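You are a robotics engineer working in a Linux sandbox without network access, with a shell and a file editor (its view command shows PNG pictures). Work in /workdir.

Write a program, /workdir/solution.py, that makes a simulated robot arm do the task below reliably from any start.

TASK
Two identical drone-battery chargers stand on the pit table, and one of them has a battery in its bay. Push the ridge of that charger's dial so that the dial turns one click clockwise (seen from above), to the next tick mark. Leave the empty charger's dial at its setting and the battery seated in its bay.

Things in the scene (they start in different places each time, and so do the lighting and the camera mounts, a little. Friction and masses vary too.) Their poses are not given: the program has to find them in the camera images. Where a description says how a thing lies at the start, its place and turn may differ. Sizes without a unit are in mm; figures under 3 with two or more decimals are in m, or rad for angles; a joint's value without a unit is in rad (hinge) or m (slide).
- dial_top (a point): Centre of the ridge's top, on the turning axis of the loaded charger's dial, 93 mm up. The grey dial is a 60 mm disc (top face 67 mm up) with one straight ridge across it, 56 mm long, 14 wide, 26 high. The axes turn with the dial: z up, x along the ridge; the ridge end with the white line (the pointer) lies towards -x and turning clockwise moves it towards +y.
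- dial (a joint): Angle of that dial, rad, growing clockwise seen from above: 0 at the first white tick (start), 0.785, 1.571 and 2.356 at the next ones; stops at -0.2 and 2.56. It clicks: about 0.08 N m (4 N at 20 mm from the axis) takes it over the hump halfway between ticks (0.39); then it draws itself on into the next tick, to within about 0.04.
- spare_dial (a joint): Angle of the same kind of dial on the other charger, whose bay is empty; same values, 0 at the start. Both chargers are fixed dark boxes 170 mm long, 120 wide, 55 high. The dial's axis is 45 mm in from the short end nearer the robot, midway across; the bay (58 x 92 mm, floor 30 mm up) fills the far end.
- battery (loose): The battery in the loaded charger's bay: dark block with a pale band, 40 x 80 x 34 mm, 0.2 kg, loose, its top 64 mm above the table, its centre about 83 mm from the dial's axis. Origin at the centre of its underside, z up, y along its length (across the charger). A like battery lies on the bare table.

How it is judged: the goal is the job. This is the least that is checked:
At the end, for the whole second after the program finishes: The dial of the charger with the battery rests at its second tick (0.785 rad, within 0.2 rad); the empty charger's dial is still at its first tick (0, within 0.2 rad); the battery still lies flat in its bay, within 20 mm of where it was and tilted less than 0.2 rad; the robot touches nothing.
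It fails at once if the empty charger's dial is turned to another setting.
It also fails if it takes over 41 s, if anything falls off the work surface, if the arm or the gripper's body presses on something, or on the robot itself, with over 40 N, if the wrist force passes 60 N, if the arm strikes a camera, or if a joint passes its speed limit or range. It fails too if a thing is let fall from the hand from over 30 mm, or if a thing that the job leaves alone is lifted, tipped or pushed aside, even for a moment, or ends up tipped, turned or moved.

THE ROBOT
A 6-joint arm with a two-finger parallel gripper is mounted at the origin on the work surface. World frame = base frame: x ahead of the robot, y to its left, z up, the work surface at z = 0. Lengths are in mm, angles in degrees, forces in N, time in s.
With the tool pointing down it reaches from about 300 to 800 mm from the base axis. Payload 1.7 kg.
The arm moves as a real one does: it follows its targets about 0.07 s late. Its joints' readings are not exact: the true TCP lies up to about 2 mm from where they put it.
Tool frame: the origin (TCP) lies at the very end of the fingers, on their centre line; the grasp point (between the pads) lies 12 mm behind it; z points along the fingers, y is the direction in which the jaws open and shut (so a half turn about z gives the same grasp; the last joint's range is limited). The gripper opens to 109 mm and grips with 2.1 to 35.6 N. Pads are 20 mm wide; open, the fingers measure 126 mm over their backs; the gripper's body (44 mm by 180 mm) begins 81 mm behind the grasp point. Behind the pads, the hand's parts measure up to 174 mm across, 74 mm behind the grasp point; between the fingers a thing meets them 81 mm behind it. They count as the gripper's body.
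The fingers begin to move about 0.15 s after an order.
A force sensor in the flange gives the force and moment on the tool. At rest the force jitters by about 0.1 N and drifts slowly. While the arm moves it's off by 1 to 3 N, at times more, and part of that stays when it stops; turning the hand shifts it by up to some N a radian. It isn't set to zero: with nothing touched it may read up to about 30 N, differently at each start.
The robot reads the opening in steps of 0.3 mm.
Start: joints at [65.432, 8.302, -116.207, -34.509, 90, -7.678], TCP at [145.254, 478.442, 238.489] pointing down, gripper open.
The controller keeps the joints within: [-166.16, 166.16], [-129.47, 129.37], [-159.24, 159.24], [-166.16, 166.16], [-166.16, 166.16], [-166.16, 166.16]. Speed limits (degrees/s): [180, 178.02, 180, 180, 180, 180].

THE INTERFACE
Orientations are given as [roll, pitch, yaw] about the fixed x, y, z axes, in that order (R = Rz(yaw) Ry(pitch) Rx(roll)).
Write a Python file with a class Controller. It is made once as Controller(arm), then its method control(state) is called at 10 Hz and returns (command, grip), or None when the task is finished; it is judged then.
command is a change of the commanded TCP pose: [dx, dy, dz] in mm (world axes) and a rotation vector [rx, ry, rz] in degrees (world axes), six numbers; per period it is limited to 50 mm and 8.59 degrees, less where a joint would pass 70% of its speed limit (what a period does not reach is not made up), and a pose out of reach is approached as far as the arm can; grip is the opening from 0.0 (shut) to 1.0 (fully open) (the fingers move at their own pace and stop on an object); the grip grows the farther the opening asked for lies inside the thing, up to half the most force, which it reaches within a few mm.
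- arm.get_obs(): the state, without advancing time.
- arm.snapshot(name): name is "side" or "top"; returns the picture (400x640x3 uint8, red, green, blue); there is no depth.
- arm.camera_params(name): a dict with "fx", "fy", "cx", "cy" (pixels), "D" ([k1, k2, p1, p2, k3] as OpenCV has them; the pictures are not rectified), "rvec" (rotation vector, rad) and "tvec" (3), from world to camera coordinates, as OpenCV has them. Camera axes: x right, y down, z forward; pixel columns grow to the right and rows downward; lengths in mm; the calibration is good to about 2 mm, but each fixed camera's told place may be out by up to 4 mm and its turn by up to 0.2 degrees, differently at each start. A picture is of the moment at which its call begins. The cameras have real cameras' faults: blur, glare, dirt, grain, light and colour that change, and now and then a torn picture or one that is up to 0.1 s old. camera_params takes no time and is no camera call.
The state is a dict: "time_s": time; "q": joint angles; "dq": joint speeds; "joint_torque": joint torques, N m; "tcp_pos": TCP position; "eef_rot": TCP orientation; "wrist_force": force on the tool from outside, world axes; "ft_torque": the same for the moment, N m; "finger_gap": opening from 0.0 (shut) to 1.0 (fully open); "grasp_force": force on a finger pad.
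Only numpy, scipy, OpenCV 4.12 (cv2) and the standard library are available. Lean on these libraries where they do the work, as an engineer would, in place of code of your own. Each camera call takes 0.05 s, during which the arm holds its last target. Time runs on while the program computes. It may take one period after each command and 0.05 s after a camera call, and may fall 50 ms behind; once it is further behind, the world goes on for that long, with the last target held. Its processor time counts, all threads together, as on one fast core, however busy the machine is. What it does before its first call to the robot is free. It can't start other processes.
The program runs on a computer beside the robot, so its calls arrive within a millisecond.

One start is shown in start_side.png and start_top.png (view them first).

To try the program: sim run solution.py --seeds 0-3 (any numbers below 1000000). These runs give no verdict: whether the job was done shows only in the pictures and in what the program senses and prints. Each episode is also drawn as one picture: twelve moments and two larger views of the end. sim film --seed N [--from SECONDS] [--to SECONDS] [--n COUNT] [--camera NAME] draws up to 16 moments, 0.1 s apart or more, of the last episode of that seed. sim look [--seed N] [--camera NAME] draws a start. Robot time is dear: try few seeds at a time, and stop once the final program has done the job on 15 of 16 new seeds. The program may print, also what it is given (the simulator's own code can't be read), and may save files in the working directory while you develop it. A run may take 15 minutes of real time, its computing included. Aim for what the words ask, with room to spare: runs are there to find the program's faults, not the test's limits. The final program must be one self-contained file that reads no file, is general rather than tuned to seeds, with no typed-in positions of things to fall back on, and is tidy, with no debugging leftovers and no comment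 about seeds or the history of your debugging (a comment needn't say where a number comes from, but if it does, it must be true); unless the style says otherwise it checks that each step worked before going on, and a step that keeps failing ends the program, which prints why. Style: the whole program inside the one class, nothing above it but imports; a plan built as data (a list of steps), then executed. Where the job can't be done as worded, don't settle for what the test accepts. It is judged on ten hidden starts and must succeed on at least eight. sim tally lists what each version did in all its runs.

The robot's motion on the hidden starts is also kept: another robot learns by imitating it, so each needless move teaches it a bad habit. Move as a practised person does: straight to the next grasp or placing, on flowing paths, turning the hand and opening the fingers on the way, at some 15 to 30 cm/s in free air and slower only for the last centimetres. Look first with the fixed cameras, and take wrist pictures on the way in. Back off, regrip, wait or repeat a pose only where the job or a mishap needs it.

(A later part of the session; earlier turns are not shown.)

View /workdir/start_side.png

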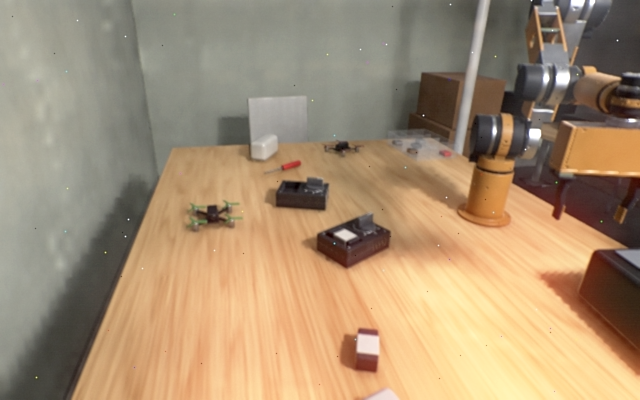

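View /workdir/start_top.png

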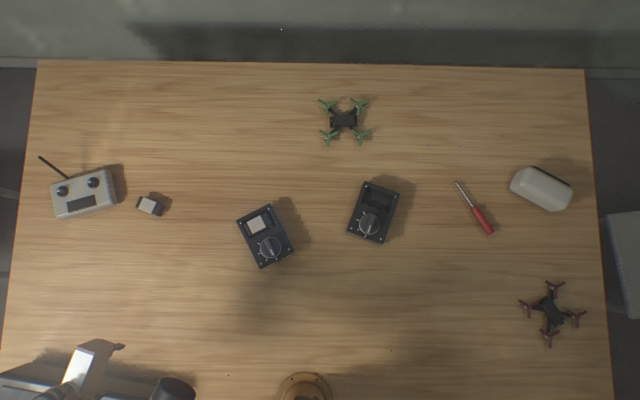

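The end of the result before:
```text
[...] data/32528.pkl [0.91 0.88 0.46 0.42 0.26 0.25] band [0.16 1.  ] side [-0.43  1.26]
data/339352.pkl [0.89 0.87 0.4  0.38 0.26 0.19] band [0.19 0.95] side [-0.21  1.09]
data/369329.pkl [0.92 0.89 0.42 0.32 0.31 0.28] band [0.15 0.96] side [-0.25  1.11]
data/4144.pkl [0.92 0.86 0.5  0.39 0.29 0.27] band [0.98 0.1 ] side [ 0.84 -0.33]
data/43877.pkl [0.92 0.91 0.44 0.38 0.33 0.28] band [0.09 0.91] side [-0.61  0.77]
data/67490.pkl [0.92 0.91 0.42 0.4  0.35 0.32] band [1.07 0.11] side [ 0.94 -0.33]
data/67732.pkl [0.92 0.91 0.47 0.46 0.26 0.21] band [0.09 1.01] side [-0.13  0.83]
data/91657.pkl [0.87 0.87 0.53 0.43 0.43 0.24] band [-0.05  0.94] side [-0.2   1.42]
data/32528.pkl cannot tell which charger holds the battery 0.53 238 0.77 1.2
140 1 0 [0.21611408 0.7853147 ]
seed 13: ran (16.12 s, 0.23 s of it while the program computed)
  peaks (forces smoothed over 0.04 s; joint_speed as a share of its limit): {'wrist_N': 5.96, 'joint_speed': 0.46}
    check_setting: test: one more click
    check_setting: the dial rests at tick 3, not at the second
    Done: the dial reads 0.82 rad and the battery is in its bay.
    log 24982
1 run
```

```bash
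cd /workdir; cat solution.py; sim run solution.py --seeds 100-107 --film | grep -v printed; sim run solution.py --seeds 108-115 --film| grep -v printed
```

```text
import inspect
from collections import deque

import cv2
import numpy as np
from scipy import interpolate, ndimage, optimize
from scipy.spatial.transform import Rotation


class Controller:
    """Turns the loaded charger's dial one click clockwise with a push of the shut fingers.

    A charger's pose is (x, y, yaw) of its frame: origin on the dial's axis,
    x towards the bay, z up. Lengths are in mm, angles in rad.
    """

    # The plan: (step, step to go on from if it fails).
    PLAN = [
        ("locate", "locate"),
        ("approach", "withdraw"),
        ("push", "withdraw"),
        ("withdraw", "withdraw"),
        ("read_dial", "read_dial"),
        ("check_setting", "approach"),
        ("check_battery", "check_battery"),
    ]
    TRIES = 3
    DT = 0.1

    # Charger.
    BOX_CENTRE, BOX_HALF_LENGTH, BOX_HALF_WIDTH, DECK_Z = 40.0, 85.0, 60.0, 55.0
    SCREWS = [(-30, -48), (-30, 48), (110, -48), (110, 48)]
    TICK_RADIUS, CLICK = 39.5, np.pi / 4
    RIDGE_HALF_WIDTH, RIDGE_Z = 7.0, 93.0
    BATTERY_X, BATTERY_Z = 83.0, 64.0

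    # Vision.
    CELL = 4.0                # grid of the table search
    MIN_MARKS = 0.62          # least score of the screws and ticks of a real charger
    EMPTY_BAND = 0.25         # most band brightness expected of an empty bay
    BAND_LEAD = 0.15          # least lead of the loaded bay over the empty one
    MIN_POINTER = 0.08        # least contrast of the pointer line
    TOP_ERROR = 3.0           # spread of a position seen by the top camera
    SIDE_ERROR_PX = 1.2       # spread of a position in the side picture

    # Motion.
    GRIP = 0.01               # fingers together, not squeezing each other
    TIP_HALF_WIDTH = 10.0     # of the shut fingers, along the ridge
    TIP_HALF_DEPTH = 9.0      # from the TCP to the back of the finger that pushes
    PUSH_Z, CLEAR_Z = 77.0, 150.0
    LEVER = 18.0              # from the dial's axis to the fingers' inner edge at the touch
    SLANT = 0.33              # outward drift of the push, so that it follows the ridge's side
    GAP = 15.0                # between fingers and ridge on coming down
    SEARCH = 13.0             # how far past the expected touch to feel for the ridge
    STROKE = 13.0             # travel after the touch: over the hump, short of the tick
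    STAND_BACK = 125.0        # of the hand from the top camera's line of sight
    FAST, SLOW, ACCEL, BRAKE = 280.0, 25.0, 600.0, 400.0
    PAD_TOUCH_N, WRIST_TOUCH_N, JAM_N = 0.5, 4.0, 18.0

    def __init__(self, arm):
        self.arm = arm
        ticks = [self.TICK_RADIUS * self.pointing(k * self.CLICK) for k in range(4)]
        self.marks = np.c_[np.vstack([self.SCREWS, ticks]), np.full(8, self.DECK_Z)]
        self.outlines = {a: self.outline_kernel(a) for a in np.radians(np.arange(0, 180, 6))}
        self.cameras = {name: arm.camera_params(name) for name in ("top", "side")}
        self.state = arm.get_obs()
        self.target = np.array(self.state["tcp_pos"], float)
        self.attitude = Rotation.from_euler("xyz", self.state["eef_rot"], degrees=True)
        self.grip = self.state["finger_gap"]
        self.forces = deque(maxlen=4)
        self.loaded = self.axis = self.band = self.angle = None
        self.setting = 0
        self.lever = self.LEVER
        self.run = self.execute()

    def control(self, state):
        self.state = state
        self.forces.append(np.array(state["wrist_force"], float))
        return next(self.run, None)

    # ------------------------------------------------------------------ geometry

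    @staticmethod
    def pointing(angle):
        """Direction of the pointer in the charger's frame at a dial angle."""
        return np.array([-np.cos(angle), np.sin(angle)])

    @staticmethod
    def to_world(pose, points):
        """Points (..., 3) of a charger's frame in the world; pose (..., 3) broadcasts."""
        pose, points = np.asarray(pose, float), np.asarray(points, float)
        c, s = np.cos(pose[..., 2]), np.sin(pose[..., 2])
        x = pose[..., 0] + c * points[..., 0] - s * points[..., 1]
        y = pose[..., 1] + s * points[..., 0] + c * points[..., 1]
        return np.stack([x, y, np.broadcast_to(points[..., 2], x.shape)], -1)

    @staticmethod
    def grid(xs, ys, zs):
        return np.stack(np.meshgrid(xs, ys, zs, indexing="ij"), -1).astype(float)

    def project(self, name, points):
        cam = self.cameras[name]
        matrix = np.array([[cam["fx"], 0, cam["cx"]], [0, cam["fy"], cam["cy"]], [0, 0, 1.0]])
        pixels, _ = cv2.projectPoints(points.reshape(-1, 3), np.array(cam["rvec"], float),
                                      np.array(cam["tvec"], float), matrix, np.array(cam["D"], float))
        return pixels.reshape(points.shape[:-1] + (2,))

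    # -------------------------------------------------------------------- vision

    def picture(self, name):
        """Log brightness per colour; the median of three frames drops a torn one."""
        a, b, c = (self.arm.snapshot(name) for _ in range(3))
        median = np.maximum(np.minimum(a, b), np.minimum(np.maximum(a, b), c))
        return np.log(median.astype(np.float32) + 10)

    @staticmethod
    def sample(image, pixels):
        return ndimage.map_coordinates(image, [pixels[..., 1], pixels[..., 0]], order=1, mode="nearest")

    def seen(self, image, pose, points, camera="top"):
        """The image's values at points of a charger's frame."""
        return self.sample(image, self.project(camera, self.to_world(pose, points)))

    @staticmethod
    def bright_detail(grey):
        return cv2.GaussianBlur(grey, (0, 0), 0.7) - cv2.GaussianBlur(grey, (0, 0), 2.0)

    def outline_kernel(self, yaw):
        """Filter that answers to a dark, charger-sized rectangle on a lighter table."""
        steps = np.arange(-30, 31) * self.CELL
        local = self.to_world((0, 0, -yaw), self.grid(steps, steps, 0)[:, :, 0])
        edge = np.maximum(abs(local[..., 0]) - self.BOX_HALF_LENGTH, abs(local[..., 1]) - self.BOX_HALF_WIDTH)
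        outside, inside = abs(edge - 9) < 7, abs(edge + 9) < 7
        return (outside / outside.sum() - inside / inside.sum()).astype(np.float32)

    def dark_boxes(self, red, count=6):
        """Rough (x, y, yaw) of the centres of the most charger-like outlines within reach."""
        table = self.grid(np.arange(150, 920, self.CELL), np.arange(-750, 750, self.CELL), self.DECK_Z)[:, :, 0]
        plan_view = self.sample(red, self.project("top", table))
        answers = np.array([cv2.filter2D(plan_view, -1, k) for k in self.outlines.values()])
        best = answers.max(0)
        best[abs(np.hypot(table[..., 0], table[..., 1]) - 570) > 290] = -np.inf
        for _ in range(count):
            i, j = np.unravel_index(best.argmax(), best.shape)
            x, y, _ = table[i, j]
            yaw = list(self.outlines)[answers[:, i, j].argmax()]
            if x * np.cos(yaw) + y * np.sin(yaw) < 0:  # the dial's end is the one nearer the robot
                yaw -= np.pi
            yield np.array([x, y, yaw])
            best[np.hypot(table[..., 0] - x, table[..., 1] - y) < 110] = -np.inf

    def fit_marks(self, detail, box):
        """Score (up to 1) and pose of the charger whose screws and ticks fit best near a box."""
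        marks = self.marks - (self.BOX_CENTRE, 0, 0)
        face = self.grid(np.arange(-80, 0, 3), np.arange(-52, 53, 3), self.DECK_Z)
        scale = 2 * self.seen(detail, box, face).std() + 1e-3

        def score(change):
            poses = box + change * (1, 1, np.pi / 180)
            return np.tanh(self.seen(detail, poses[..., None, :], marks) / scale).mean(-1)

        shifts = np.arange(-12, 13, 2)
        changes = self.grid(shifts, shifts, np.arange(-8, 9, 2)).reshape(-1, 3)
        start = changes[score(changes).argmax()]
        fit = optimize.minimize(lambda c: -score(c), start, method="Nelder-Mead", options=dict(
            initial_simplex=start + np.eye(4, 3), xatol=0.1, fatol=0.01))
        centre = box + fit.x * (1, 1, np.pi / 180)
        return -fit.fun, np.r_[self.to_world(centre, (-self.BOX_CENTRE, 0, 0))[:2], centre[2]]

    def band_brightness(self, grey, pose, camera="top"):
        """How much brighter the middle of the bay is than what lies to either side of it."""
        along = self.BATTERY_X + np.arange(-12, 13, 3)
        band = self.grid(along, np.arange(-15, 16, 3), self.BATTERY_Z)
        ends = self.grid(along, [-54, -40, -34, 34, 40, 54], self.DECK_Z)
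        return np.median(self.seen(grey, pose, band, camera)) - np.median(self.seen(grey, pose, ends, camera))

    def side_correction(self, red, poses):
        """Shift (x, y) of the top camera's estimate that the chargers' side outlines call for."""
        corners = self.grid(self.BOX_CENTRE + self.BOX_HALF_LENGTH * np.array([-1, 1]),
                            self.BOX_HALF_WIDTH * np.array([-1, 1]), [0, self.DECK_Z]).reshape(-1, 3)
        points, normals = [], []
        for pose in poses:
            pixels = self.project("side", self.to_world(pose, corners)).astype(np.float32)
            hull = cv2.convexHull(pixels)[:, 0]
            for a, b in zip(hull, np.roll(hull, -1, 0)):
                length = np.linalg.norm(b - a)
                for along in np.arange(1, length - 1):
                    points.append(a + (b - a) * along / length)
                    normals.append(np.array([b[1] - a[1], a[0] - b[0]]) / length)
        steps = np.arange(-7, 7.1, 0.25)
        shifts = self.grid(steps, steps, 0).reshape(-1, 3)[:, :2]
        shifted = shifts[:, None] + np.array(points)
        smooth = cv2.GaussianBlur(np.exp(red / 2), (0, 0), 0.8)
        contrast = (self.sample(smooth, shifted + normals) - self.sample(smooth, shifted - normals)).mean(1)
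        shift = shifts[contrast.argmax()]
        if abs(shift).max() >= steps[-1]:
            print("The side picture shows no matching outlines; using the top camera alone.")
            return np.zeros(2)
        middle = np.r_[np.mean(poses, 0)[:2], self.DECK_Z / 2]
        slope = (self.project("side", middle + np.eye(2, 3)) - self.project("side", middle)).T
        weights = np.vstack([slope / self.SIDE_ERROR_PX, np.eye(2) / self.TOP_ERROR])
        return np.linalg.lstsq(weights, np.r_[shift / self.SIDE_ERROR_PX, 0, 0], rcond=None)[0]

    def dial_angle(self, detail, pose):
        """Angle of the white pointer line, and how much it stands out."""
        angles = np.arange(-0.3, 2.6, 0.02)
        line = self.pointing(angles).T[:, None] * np.arange(7, 25, 1.5)[:, None]
        line = np.dstack([line, np.full(line.shape[:2], self.RIDGE_Z)])
        brightness = np.percentile(self.seen(detail, pose, line), 35, axis=1)
        return angles[brightness.argmax()], brightness.max() - np.median(brightness)

    # -------------------------------------------------------------------- motion

    def command(self, position, attitude):
        turn = (attitude * self.attitude.inv()).as_rotvec(degrees=True)
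        change = np.r_[position - self.target, turn]
        self.target, self.attitude = np.array(position), attitude
        return change, self.grip

    def glide(self, handles, attitude, last_speed=0.0, slow_length=0.0):
        """Commands along the Bezier curve from the present target through its handles."""
        t = np.linspace(0, 1, 200)
        curve = interpolate.BPoly(np.array([self.target, *handles])[:, None], [0, 1])(t)
        length = np.r_[0, np.cumsum(np.linalg.norm(np.diff(curve, axis=0), axis=1))]
        braking = np.maximum(length[-1] - slow_length - length, 0)
        speed = np.minimum(np.sqrt(2 * self.ACCEL * length),
                           np.sqrt(last_speed ** 2 + 2 * self.BRAKE * braking)).clip(1, self.FAST)
        time = np.r_[0, np.cumsum(2 * np.diff(length) / (speed[1:] + speed[:-1]))]
        start, turn = self.attitude, (attitude * self.attitude.inv()).as_rotvec()
        for now in np.linspace(0, time[-1], int(np.ceil(time[-1] / self.DT)) + 1)[1:]:
            share = min(now / (0.8 * time[-1]), 1)
            position = np.array([np.interp(now, time, axis) for axis in curve.T])
            yield self.command(position, Rotation.from_rotvec(turn * share ** 2 * (3 - 2 * share)) * start)

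    def push_axes(self):
        """World directions along the pointer and across it, towards the second tick."""
        frame, angle = (0, 0, self.loaded[2]), self.setting * self.CLICK
        sense = 1 if self.setting < 1 else -1
        return (self.to_world(frame, np.r_[self.pointing(a), 0]) for a in (angle, angle + sense * np.pi / 2))

    def touch_point(self):
        """Where the TCP is expected to be when the fingers meet the ridge."""
        along, across = self.push_axes()
        return (self.axis + (self.lever + self.TIP_HALF_WIDTH) * along
                - (self.RIDGE_HALF_WIDTH + self.TIP_HALF_DEPTH) * across)

    def hold(self):
        return self.command(self.target, self.attitude)

    # --------------------------------------------------------------------- steps

    def execute(self):
        """Runs the plan. A step returns what went wrong, if anything; a moving one yields commands."""
        names = [name for name, _ in self.PLAN]
        failures = dict.fromkeys(names, 0)
        index = 0
        while index < len(self.PLAN):
            name, resume = self.PLAN[index]
            step = getattr(self, name)
            fault = (yield from step()) if inspect.isgeneratorfunction(step) else step()
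            if fault is None:
                index += 1
                continue
            failures[name] += 1
            print(f"{name}: {fault}")
            if failures[name] == self.TRIES:
                print(f"Giving up: {name} failed {self.TRIES} times.")
                return
            index = names.index(resume)
            if resume == name:
                yield self.hold()
        print(f"Done: the dial reads {self.angle:.2f} rad and the battery is in its bay.")

    def locate(self):
        """Finds the chargers and tells the loaded one from the empty one."""
        top, side = self.picture("top"), self.picture("side")
        grey = top.mean(2)
        detail = self.bright_detail(grey)
        fits = sorted((self.fit_marks(detail, box) for box in self.dark_boxes(top[..., 0])), key=lambda f: -f[0])
        poses = [pose for score, pose in fits[:2] if score > self.MIN_MARKS]
        if not poses:
            return "no charger in the top picture"
        bands = [(self.band_brightness(grey, pose) + self.band_brightness(side.mean(2), pose, "side")) / 2
                 for pose in poses]
        if max(bands) - (min(bands) if len(bands) == 2 else self.EMPTY_BAND) < self.BAND_LEAD:
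            return "cannot tell which charger holds the battery"
        self.loaded = poses[np.argmax(bands)]
        self.band = self.band_brightness(grey, self.loaded)
        self.axis = np.r_[self.loaded[:2] + self.side_correction(side[..., 0], poses), self.PUSH_Z]

    def approach(self):
        """Swings down beside the pointer's end of the ridge, shutting the fingers on the way."""
        along, across = self.push_axes()
        beside = self.touch_point() - self.GAP * (across + self.SLANT * along)
        halfway = np.r_[(self.target[:2] + beside[:2]) / 2, self.target[2]]
        bearing = np.arctan2(beside[1], beside[0])
        twist = (np.arctan2(along[1], along[0]) - bearing + np.pi / 2) % np.pi - np.pi / 2
        attitude = Rotation.from_euler("xyz", [np.pi, 0, bearing + twist])
        self.grip = self.GRIP
        handles = [halfway, beside + (0, 0, 120), beside + (0, 0, 50), beside]
        for command in self.glide(handles, attitude, last_speed=1.5 * self.SLOW, slow_length=6):
            yield command
            if np.linalg.norm(self.forces[-1] - self.forces[0]) > self.JAM_N:
                return "the hand ran into something"

    def push(self):
        """Feels for the ridge's side, then pushes it over the hump."""
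        along, across = self.push_axes()
        rest = np.median(self.forces, axis=0)
        end, touched = self.touch_point() @ across + self.SEARCH + self.STROKE, False
        while (left := end - self.target @ across) > 0.1:
            advance = min(left, self.SLOW * self.DT)
            yield self.command(self.target + advance * (across + self.SLANT * along), self.attitude)
            load = self.forces[-1] - rest
            if np.linalg.norm(load) > self.JAM_N:
                self.lever += 5
                return "the ridge does not give; the next push goes farther from the axis"
            if not touched and (self.state["grasp_force"] > self.PAD_TOUCH_N or -load @ across > self.WRIST_TOUCH_N):
                end, touched = min(end, np.dot(self.state["tcp_pos"], across) + self.STROKE), True
        # If another push turns out to be needed, this one was too near the ridge's end.
        self.lever -= 4 if touched else 7
        return None if touched else "the fingers missed the ridge"

    def withdraw(self):
        """Lifts off the ridge and draws the hand back, out of the top camera's view of the dial."""
        _, across = self.push_axes()
        cam = self.cameras["top"]
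        eye = -Rotation.from_rotvec(np.ravel(cam["rvec"])).inv().apply(np.ravel(cam["tvec"]))
        sight = (self.axis + 0.3 * (eye - self.axis))[:2]  # the line of sight at about the wrist's height
        away = np.r_[sight * (1 - self.STAND_BACK / np.linalg.norm(sight)), self.CLEAR_Z]
        lifted = np.r_[(self.target - 6 * across)[:2], self.CLEAR_Z]
        yield from self.glide([(self.target + lifted) / 2, lifted, away], self.attitude)
        yield self.hold()
        if self.state["tcp_pos"][2] < self.RIDGE_Z + 20:
            return "the hand has not risen clear of the dial"

    def read_dial(self):
        """Reads from the top picture which tick the pointer rests at."""
        self.angle, contrast = self.dial_angle(self.bright_detail(self.picture("top").mean(2)), self.loaded)
        if contrast < self.MIN_POINTER:
            return "the pointer is not visible"
        self.setting = round(self.angle / self.CLICK)
        if abs(self.angle - self.setting * self.CLICK) > 0.2:
            return f"the pointer reads {self.angle:.2f} rad, between two ticks"

    def check_setting(self):
        if self.setting > 1:
            self.lever = self.LEVER
        if self.setting != 1:
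            return f"the dial rests at tick {self.setting + 1}, not at the second"

    def check_battery(self):
        if self.band_brightness(self.picture("top").mean(2), self.loaded) < self.band / 2:
            return "the battery's band no longer shows in the bay"
seed 100: ran (7.81 s, 0.21 s of it while the program computed)
  peaks (forces smoothed over 0.04 s; joint_speed as a share of its limit): {'wrist_N': 6.41, 'joint_speed': 0.25}
    Done: the dial reads 0.78 rad and the battery is in its bay.
seed 101: ran (8.76 s, 0.26 s of it while the program computed)
  peaks (forces smoothed over 0.04 s; joint_speed as a share of its limit): {'wrist_N': 5.68, 'joint_speed': 0.26}
    Done: the dial reads 0.74 rad and the battery is in its bay.
seed 102: ran (7.23 s, 0.23 s of it while the program computed)
  peaks (forces smoothed over 0.04 s; joint_speed as a share of its limit): {'wrist_N': 9.73, 'joint_speed': 0.26}
    Done: the dial reads 0.74 rad and the battery is in its bay.
seed 103: ran (8.85 s, 0.25 s of it while the program computed)
  peaks (forces smoothed over 0.04 s; joint_speed as a share of its limit): {'wrist_N': 7.65, 'joint_speed': 0.3}
    Done: the dial reads 0.74 rad and the battery is in its bay.
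seed 104: ran (7.55 s, 0.25 s of it while the program computed)
  peaks (forces smoothed over 0.04 s; joint_speed as a share of its limit): {'wrist_N': 4.88, 'joint_speed': 0.26}
    Done: the dial reads 0.76 rad and the battery is in its bay.
seed 105: ran (7.12 s, 0.22 s of it while the program computed)
  peaks (forces smoothed over 0.04 s; joint_speed as a share of its limit): {'wrist_N': 12.9, 'joint_speed': 0.26}
    Done: the dial reads 0.78 rad and the battery is in its bay.
seed 106: ran (8.82 s, 0.23 s of it while the program computed)
  peaks (forces smoothed over 0.04 s; joint_speed as a share of its limit): {'wrist_N': 5.16, 'joint_speed': 0.27}
    Done: the dial reads 0.70 rad and the battery is in its bay.
seed 107: ran (7.72 s, 0.22 s of it while the program computed)
  peaks (forces smoothed over 0.04 s; joint_speed as a share of its limit): {'wrist_N': 5.53, 'joint_speed': 0.26}
    Done: the dial reads 0.78 rad and the battery is in its bay.
seed 100 drawn, picture: /workdir/pics/film_36_100.png
seed 101 drawn, picture: /workdir/pics/film_36_101.png
seed 102 drawn, picture: /workdir/pics/film_36_102.png
seed 103 drawn, picture: /workdir/pics/film_36_103.png
seed 104 drawn, picture: /workdir/pics/film_36_104.png
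seed 105 drawn, picture: /workdir/pics/film_36_105.png
seed 106 drawn, picture: /workdir/pics/film_36_106.png
seed 107 drawn, picture: /workdir/pics/film_36_107.png
8 run
seed 108: ran (7.72 s, 0.23 s of it while the program computed)
  peaks (forces smoothed over 0.04 s; joint_speed as a share of its limit): {'wrist_N': 5.8, 'joint_speed': 0.24}
    Done: the dial reads 0.72 rad and the battery is in its bay.
seed 109: ran (8.71 s, 0.21 s of it while the program computed)
  peaks (forces smoothed over 0.04 s; joint_speed as a share of its limit): {'wrist_N': 5.01, 'joint_speed': 0.27}
    Done: the dial reads 0.74 rad and the battery is in its bay.
seed 110: ran (8.46 s, 0.26 s of it while the program computed)
  peaks (forces smoothed over 0.04 s; joint_speed as a share of its limit): {'wrist_N': 4.52, 'joint_speed': 0.27}
    Done: the dial reads 0.78 rad and the battery is in its bay.
seed 111: ran (7.27 s, 0.28 s of it while the program computed)
  peaks (forces smoothed over 0.04 s; joint_speed as a share of its limit): {'wrist_N': 6.56, 'joint_speed': 0.3}
    Done: the dial reads 0.72 rad and the battery is in its bay.
seed 112: ran (7.05 s, 0.25 s of it while the program computed)
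  peaks (forces smoothed over 0.04 s; joint_speed as a share of its limit): {'wrist_N': 6.4, 'joint_speed': 0.24}
    Done: the dial reads 0.74 rad and the battery is in its bay.
seed 113: ran (7.27 s, 0.28 s of it while the program computed)
  peaks (forces smoothed over 0.04 s; joint_speed as a share of its limit): {'wrist_N': 7.81, 'joint_speed': 0.31}
    Done: the dial reads 0.78 rad and the battery is in its bay.
seed 114: ran (8.36 s, 0.26 s of it while the program computed)
  peaks (forces smoothed over 0.04 s; joint_speed as a share of its limit): {'wrist_N': 3.95, 'joint_speed': 0.25}
    Done: the dial reads 0.78 rad and the battery is in its bay.
seed 115: ran (8.93 s, 0.23 s of it while the program computed)
  peaks (forces smoothed over 0.04 s; joint_speed as a share of its limit): {'wrist_N': 5.77, 'joint_speed': 0.29}
    Done: the dial reads 0.76 rad and the battery is in its bay.
seed 108 drawn, picture: /workdir/pics/film_44_108.png
seed 109 drawn, picture: /workdir/pics/film_44_109.png
seed 110 drawn, picture: /workdir/pics/film_44_110.png
seed 111 drawn, picture: /workdir/pics/film_44_111.png
seed 112 drawn, picture: /workdir/pics/film_44_112.png
seed 113 drawn, picture: /workdir/pics/film_44_113.png
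seed 114 drawn, picture: /workdir/pics/film_44_114.png
seed 115 drawn, picture: /workdir/pics/film_44_115.png
8 run
```

```bash
cd /workdir; python3 - <<'E'
import cv2,glob,numpy as np
fs=sorted(glob.glob('pics/film_*_1[01][0-9].png'));L=[]
for f in fs:
    im=cv2.imread(f)[675+160:675+350,150:450]
    im=cv2.resize((255*(im/255)**.7).astype(np.uint8),None,fx=2.2,fy=2.2,interpolation=cv2.INTER_CUBIC);cv2.putText(im,f[-7:-4],(5,20),0,.7,(0,0,255),2);L.append(im)
L+=[L[0]*0]*2
for k in(0,1):cv2.imwrite(f'E{k}.png',np.vstack([np.hstack(L[i:i+3]) for i in range(9*k,9*k+9,3)]))
E
sim tally
```

View /workdir/E0.png

View /workdir/E1.png

```text
version 1, grab.py: 2 runs, on seeds 0-1; peak wrist force 0 N, highest fall 0 mm, largest shift of a thing to be left alone 0 mm
version 2, grab.py: 12 runs, on seeds 2-13; peak wrist force 0 N, highest fall 0 mm, largest shift of a thing to be left alone 0 mm
version 3, dev.py: 3 runs, on seeds 0-2; peak wrist force 10 N, highest fall 0 mm, largest shift of a thing to be left alone 0 mm
version 4, dev.py: 5 runs, on seeds 3-7; peak wrist force 6 N, highest fall 0 mm, largest shift of a thing to be left alone 0 mm
version 5, inj.py: 1 runs, on seeds 8; peak wrist force 4 N, highest fall 0 mm, largest shift of a thing to be left alone 0 mm
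version 6, inj.py: 1 runs, on seeds 9; peak wrist force 14 N, highest fall 0 mm, largest shift of a thing to be left alone 0 mm
version 7, inj.py: 1 runs, on seeds 10; peak wrist force 9 N, highest fall 0 mm, largest shift of a thing to be left alone 0 mm
version 8, inj.py: 1 runs, on seeds 11; peak wrist force 4 N, highest fall 0 mm, largest shift of a thing to be left alone 0 mm
version 9, inj.py: 1 runs, on seeds 12; peak wrist force 25 N, highest fall 0 mm, largest shift of a thing to be left alone 0 mm
version 10, inj.py: 1 runs, on seeds 13; peak wrist force 6 N, highest fall 0 mm, largest shift of a thing to be left alone 0 mm
version 11, solution.py as it stands: 16 runs, on seeds 100-115; peak wrist force 13 N, highest fall 0 mm, largest shift of a thing to be left alone 0 mm
```

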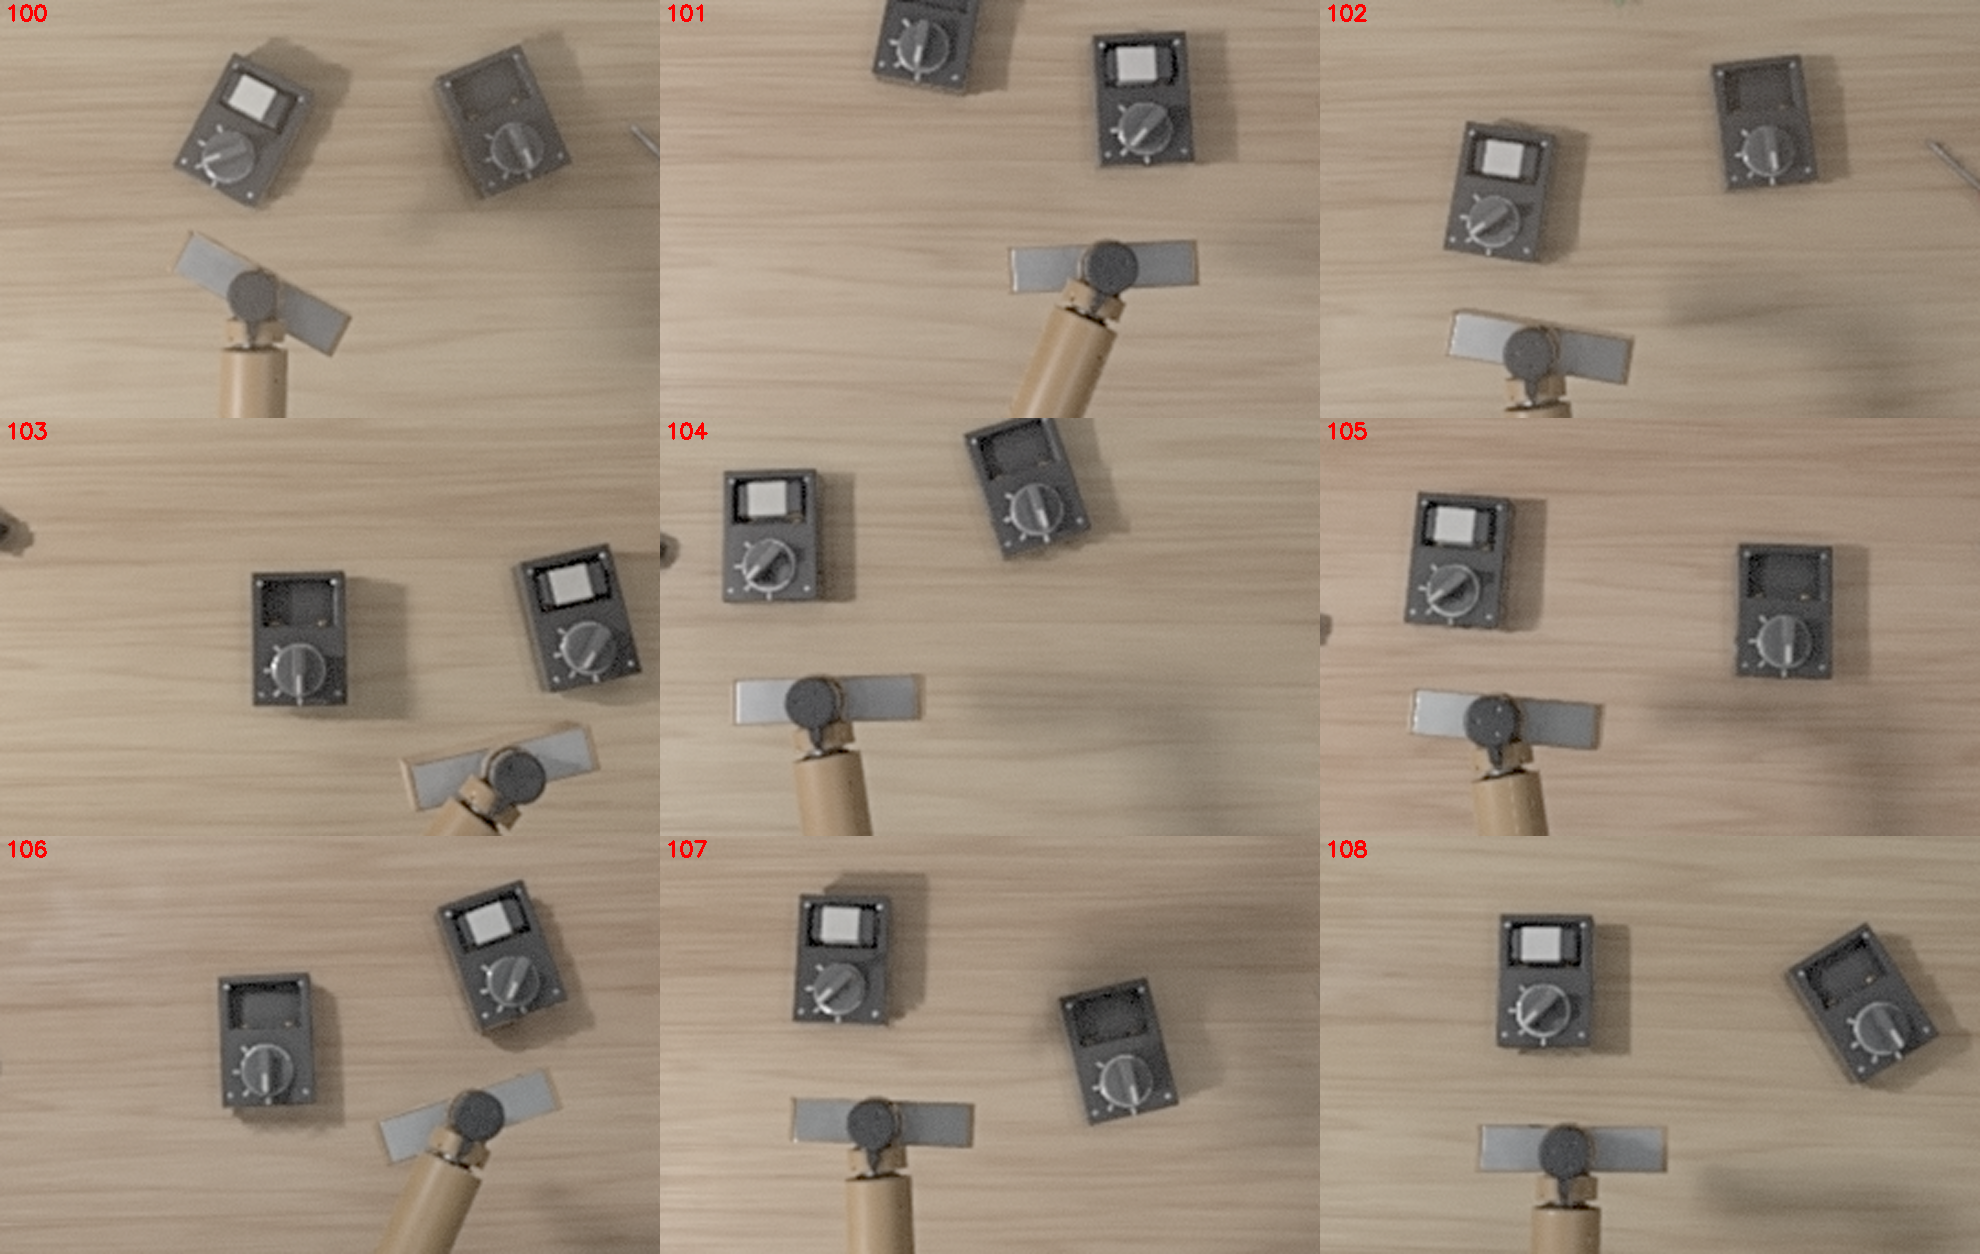

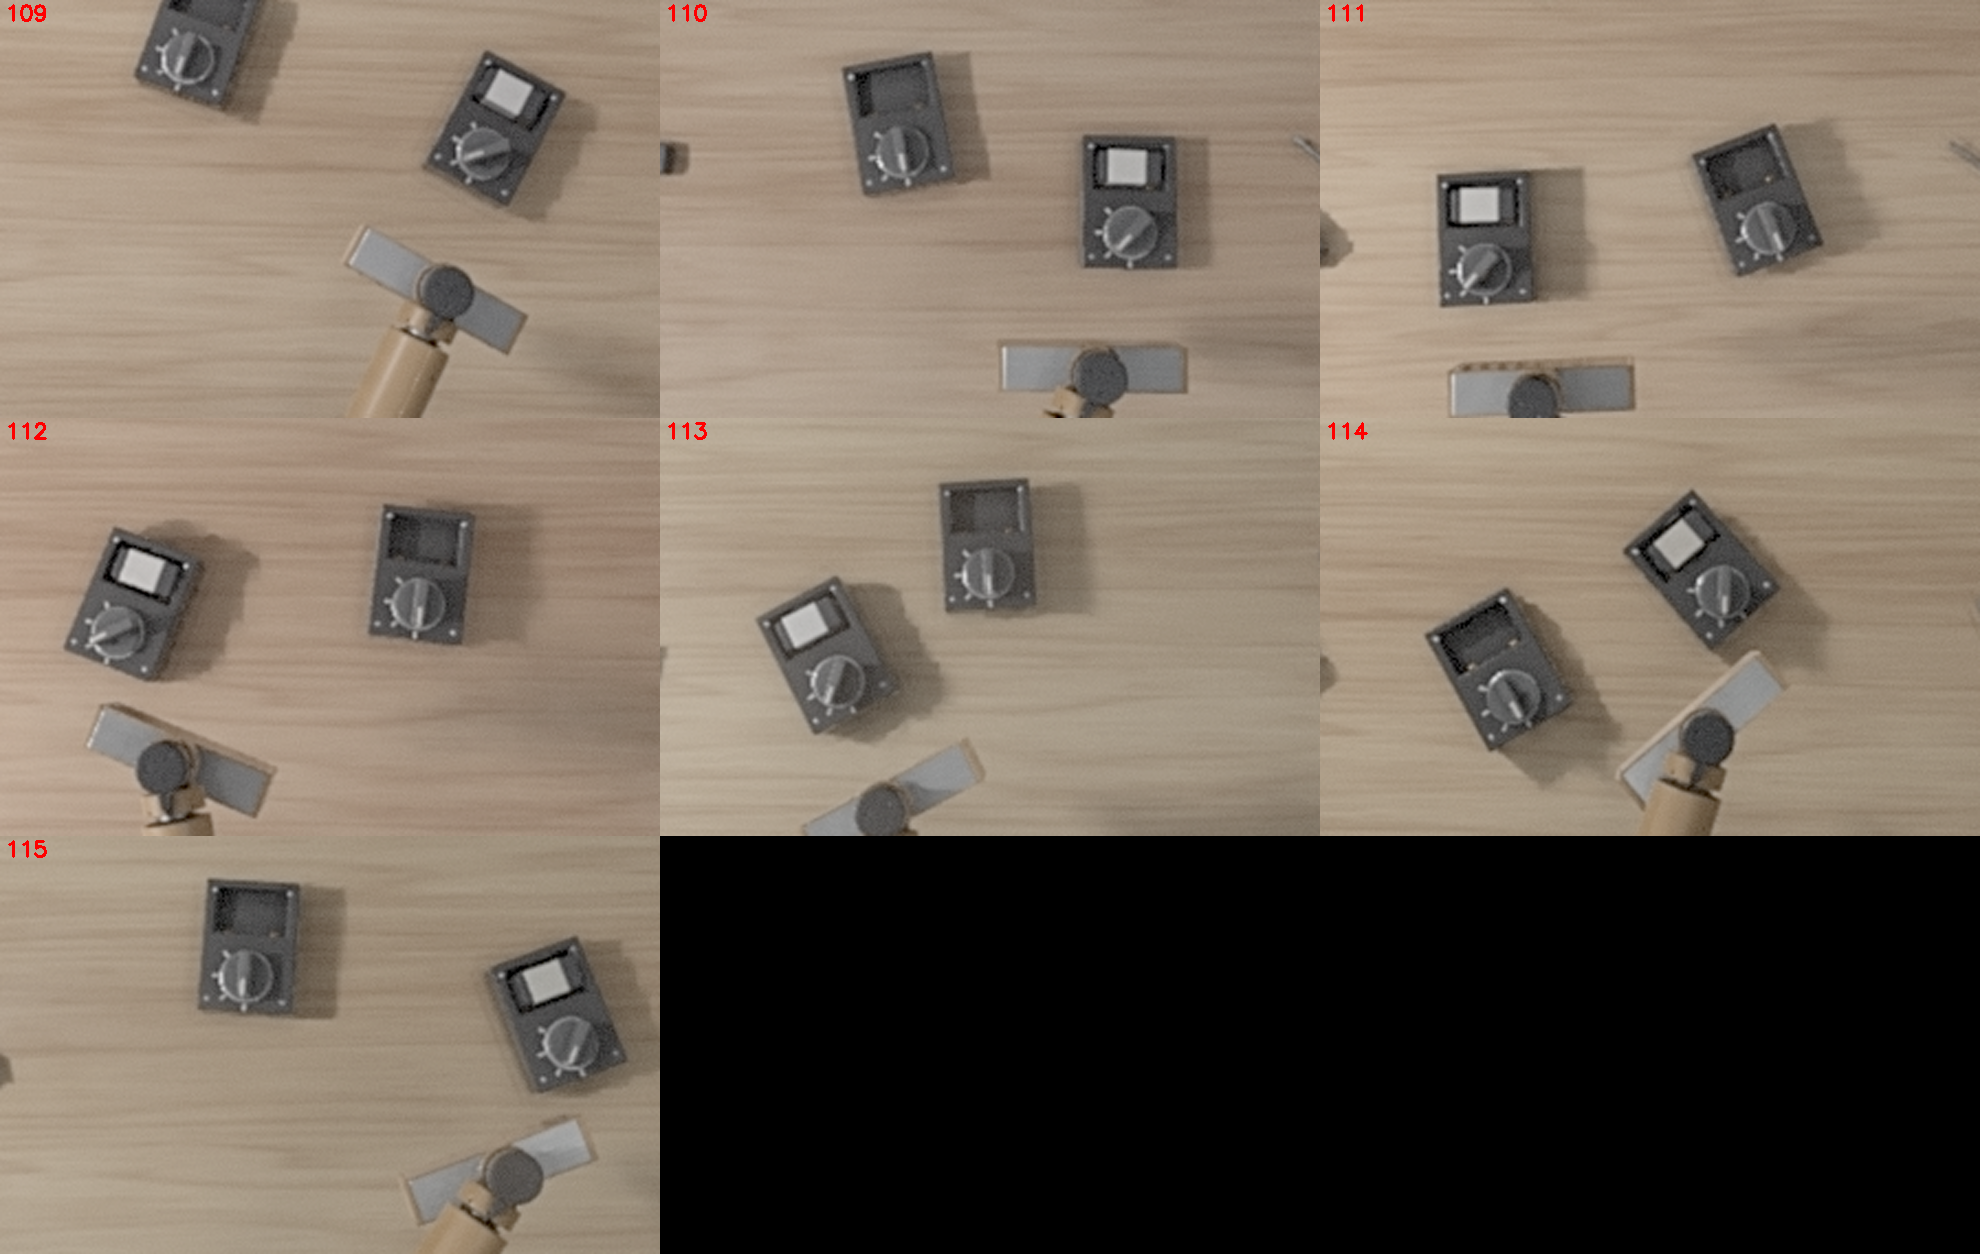

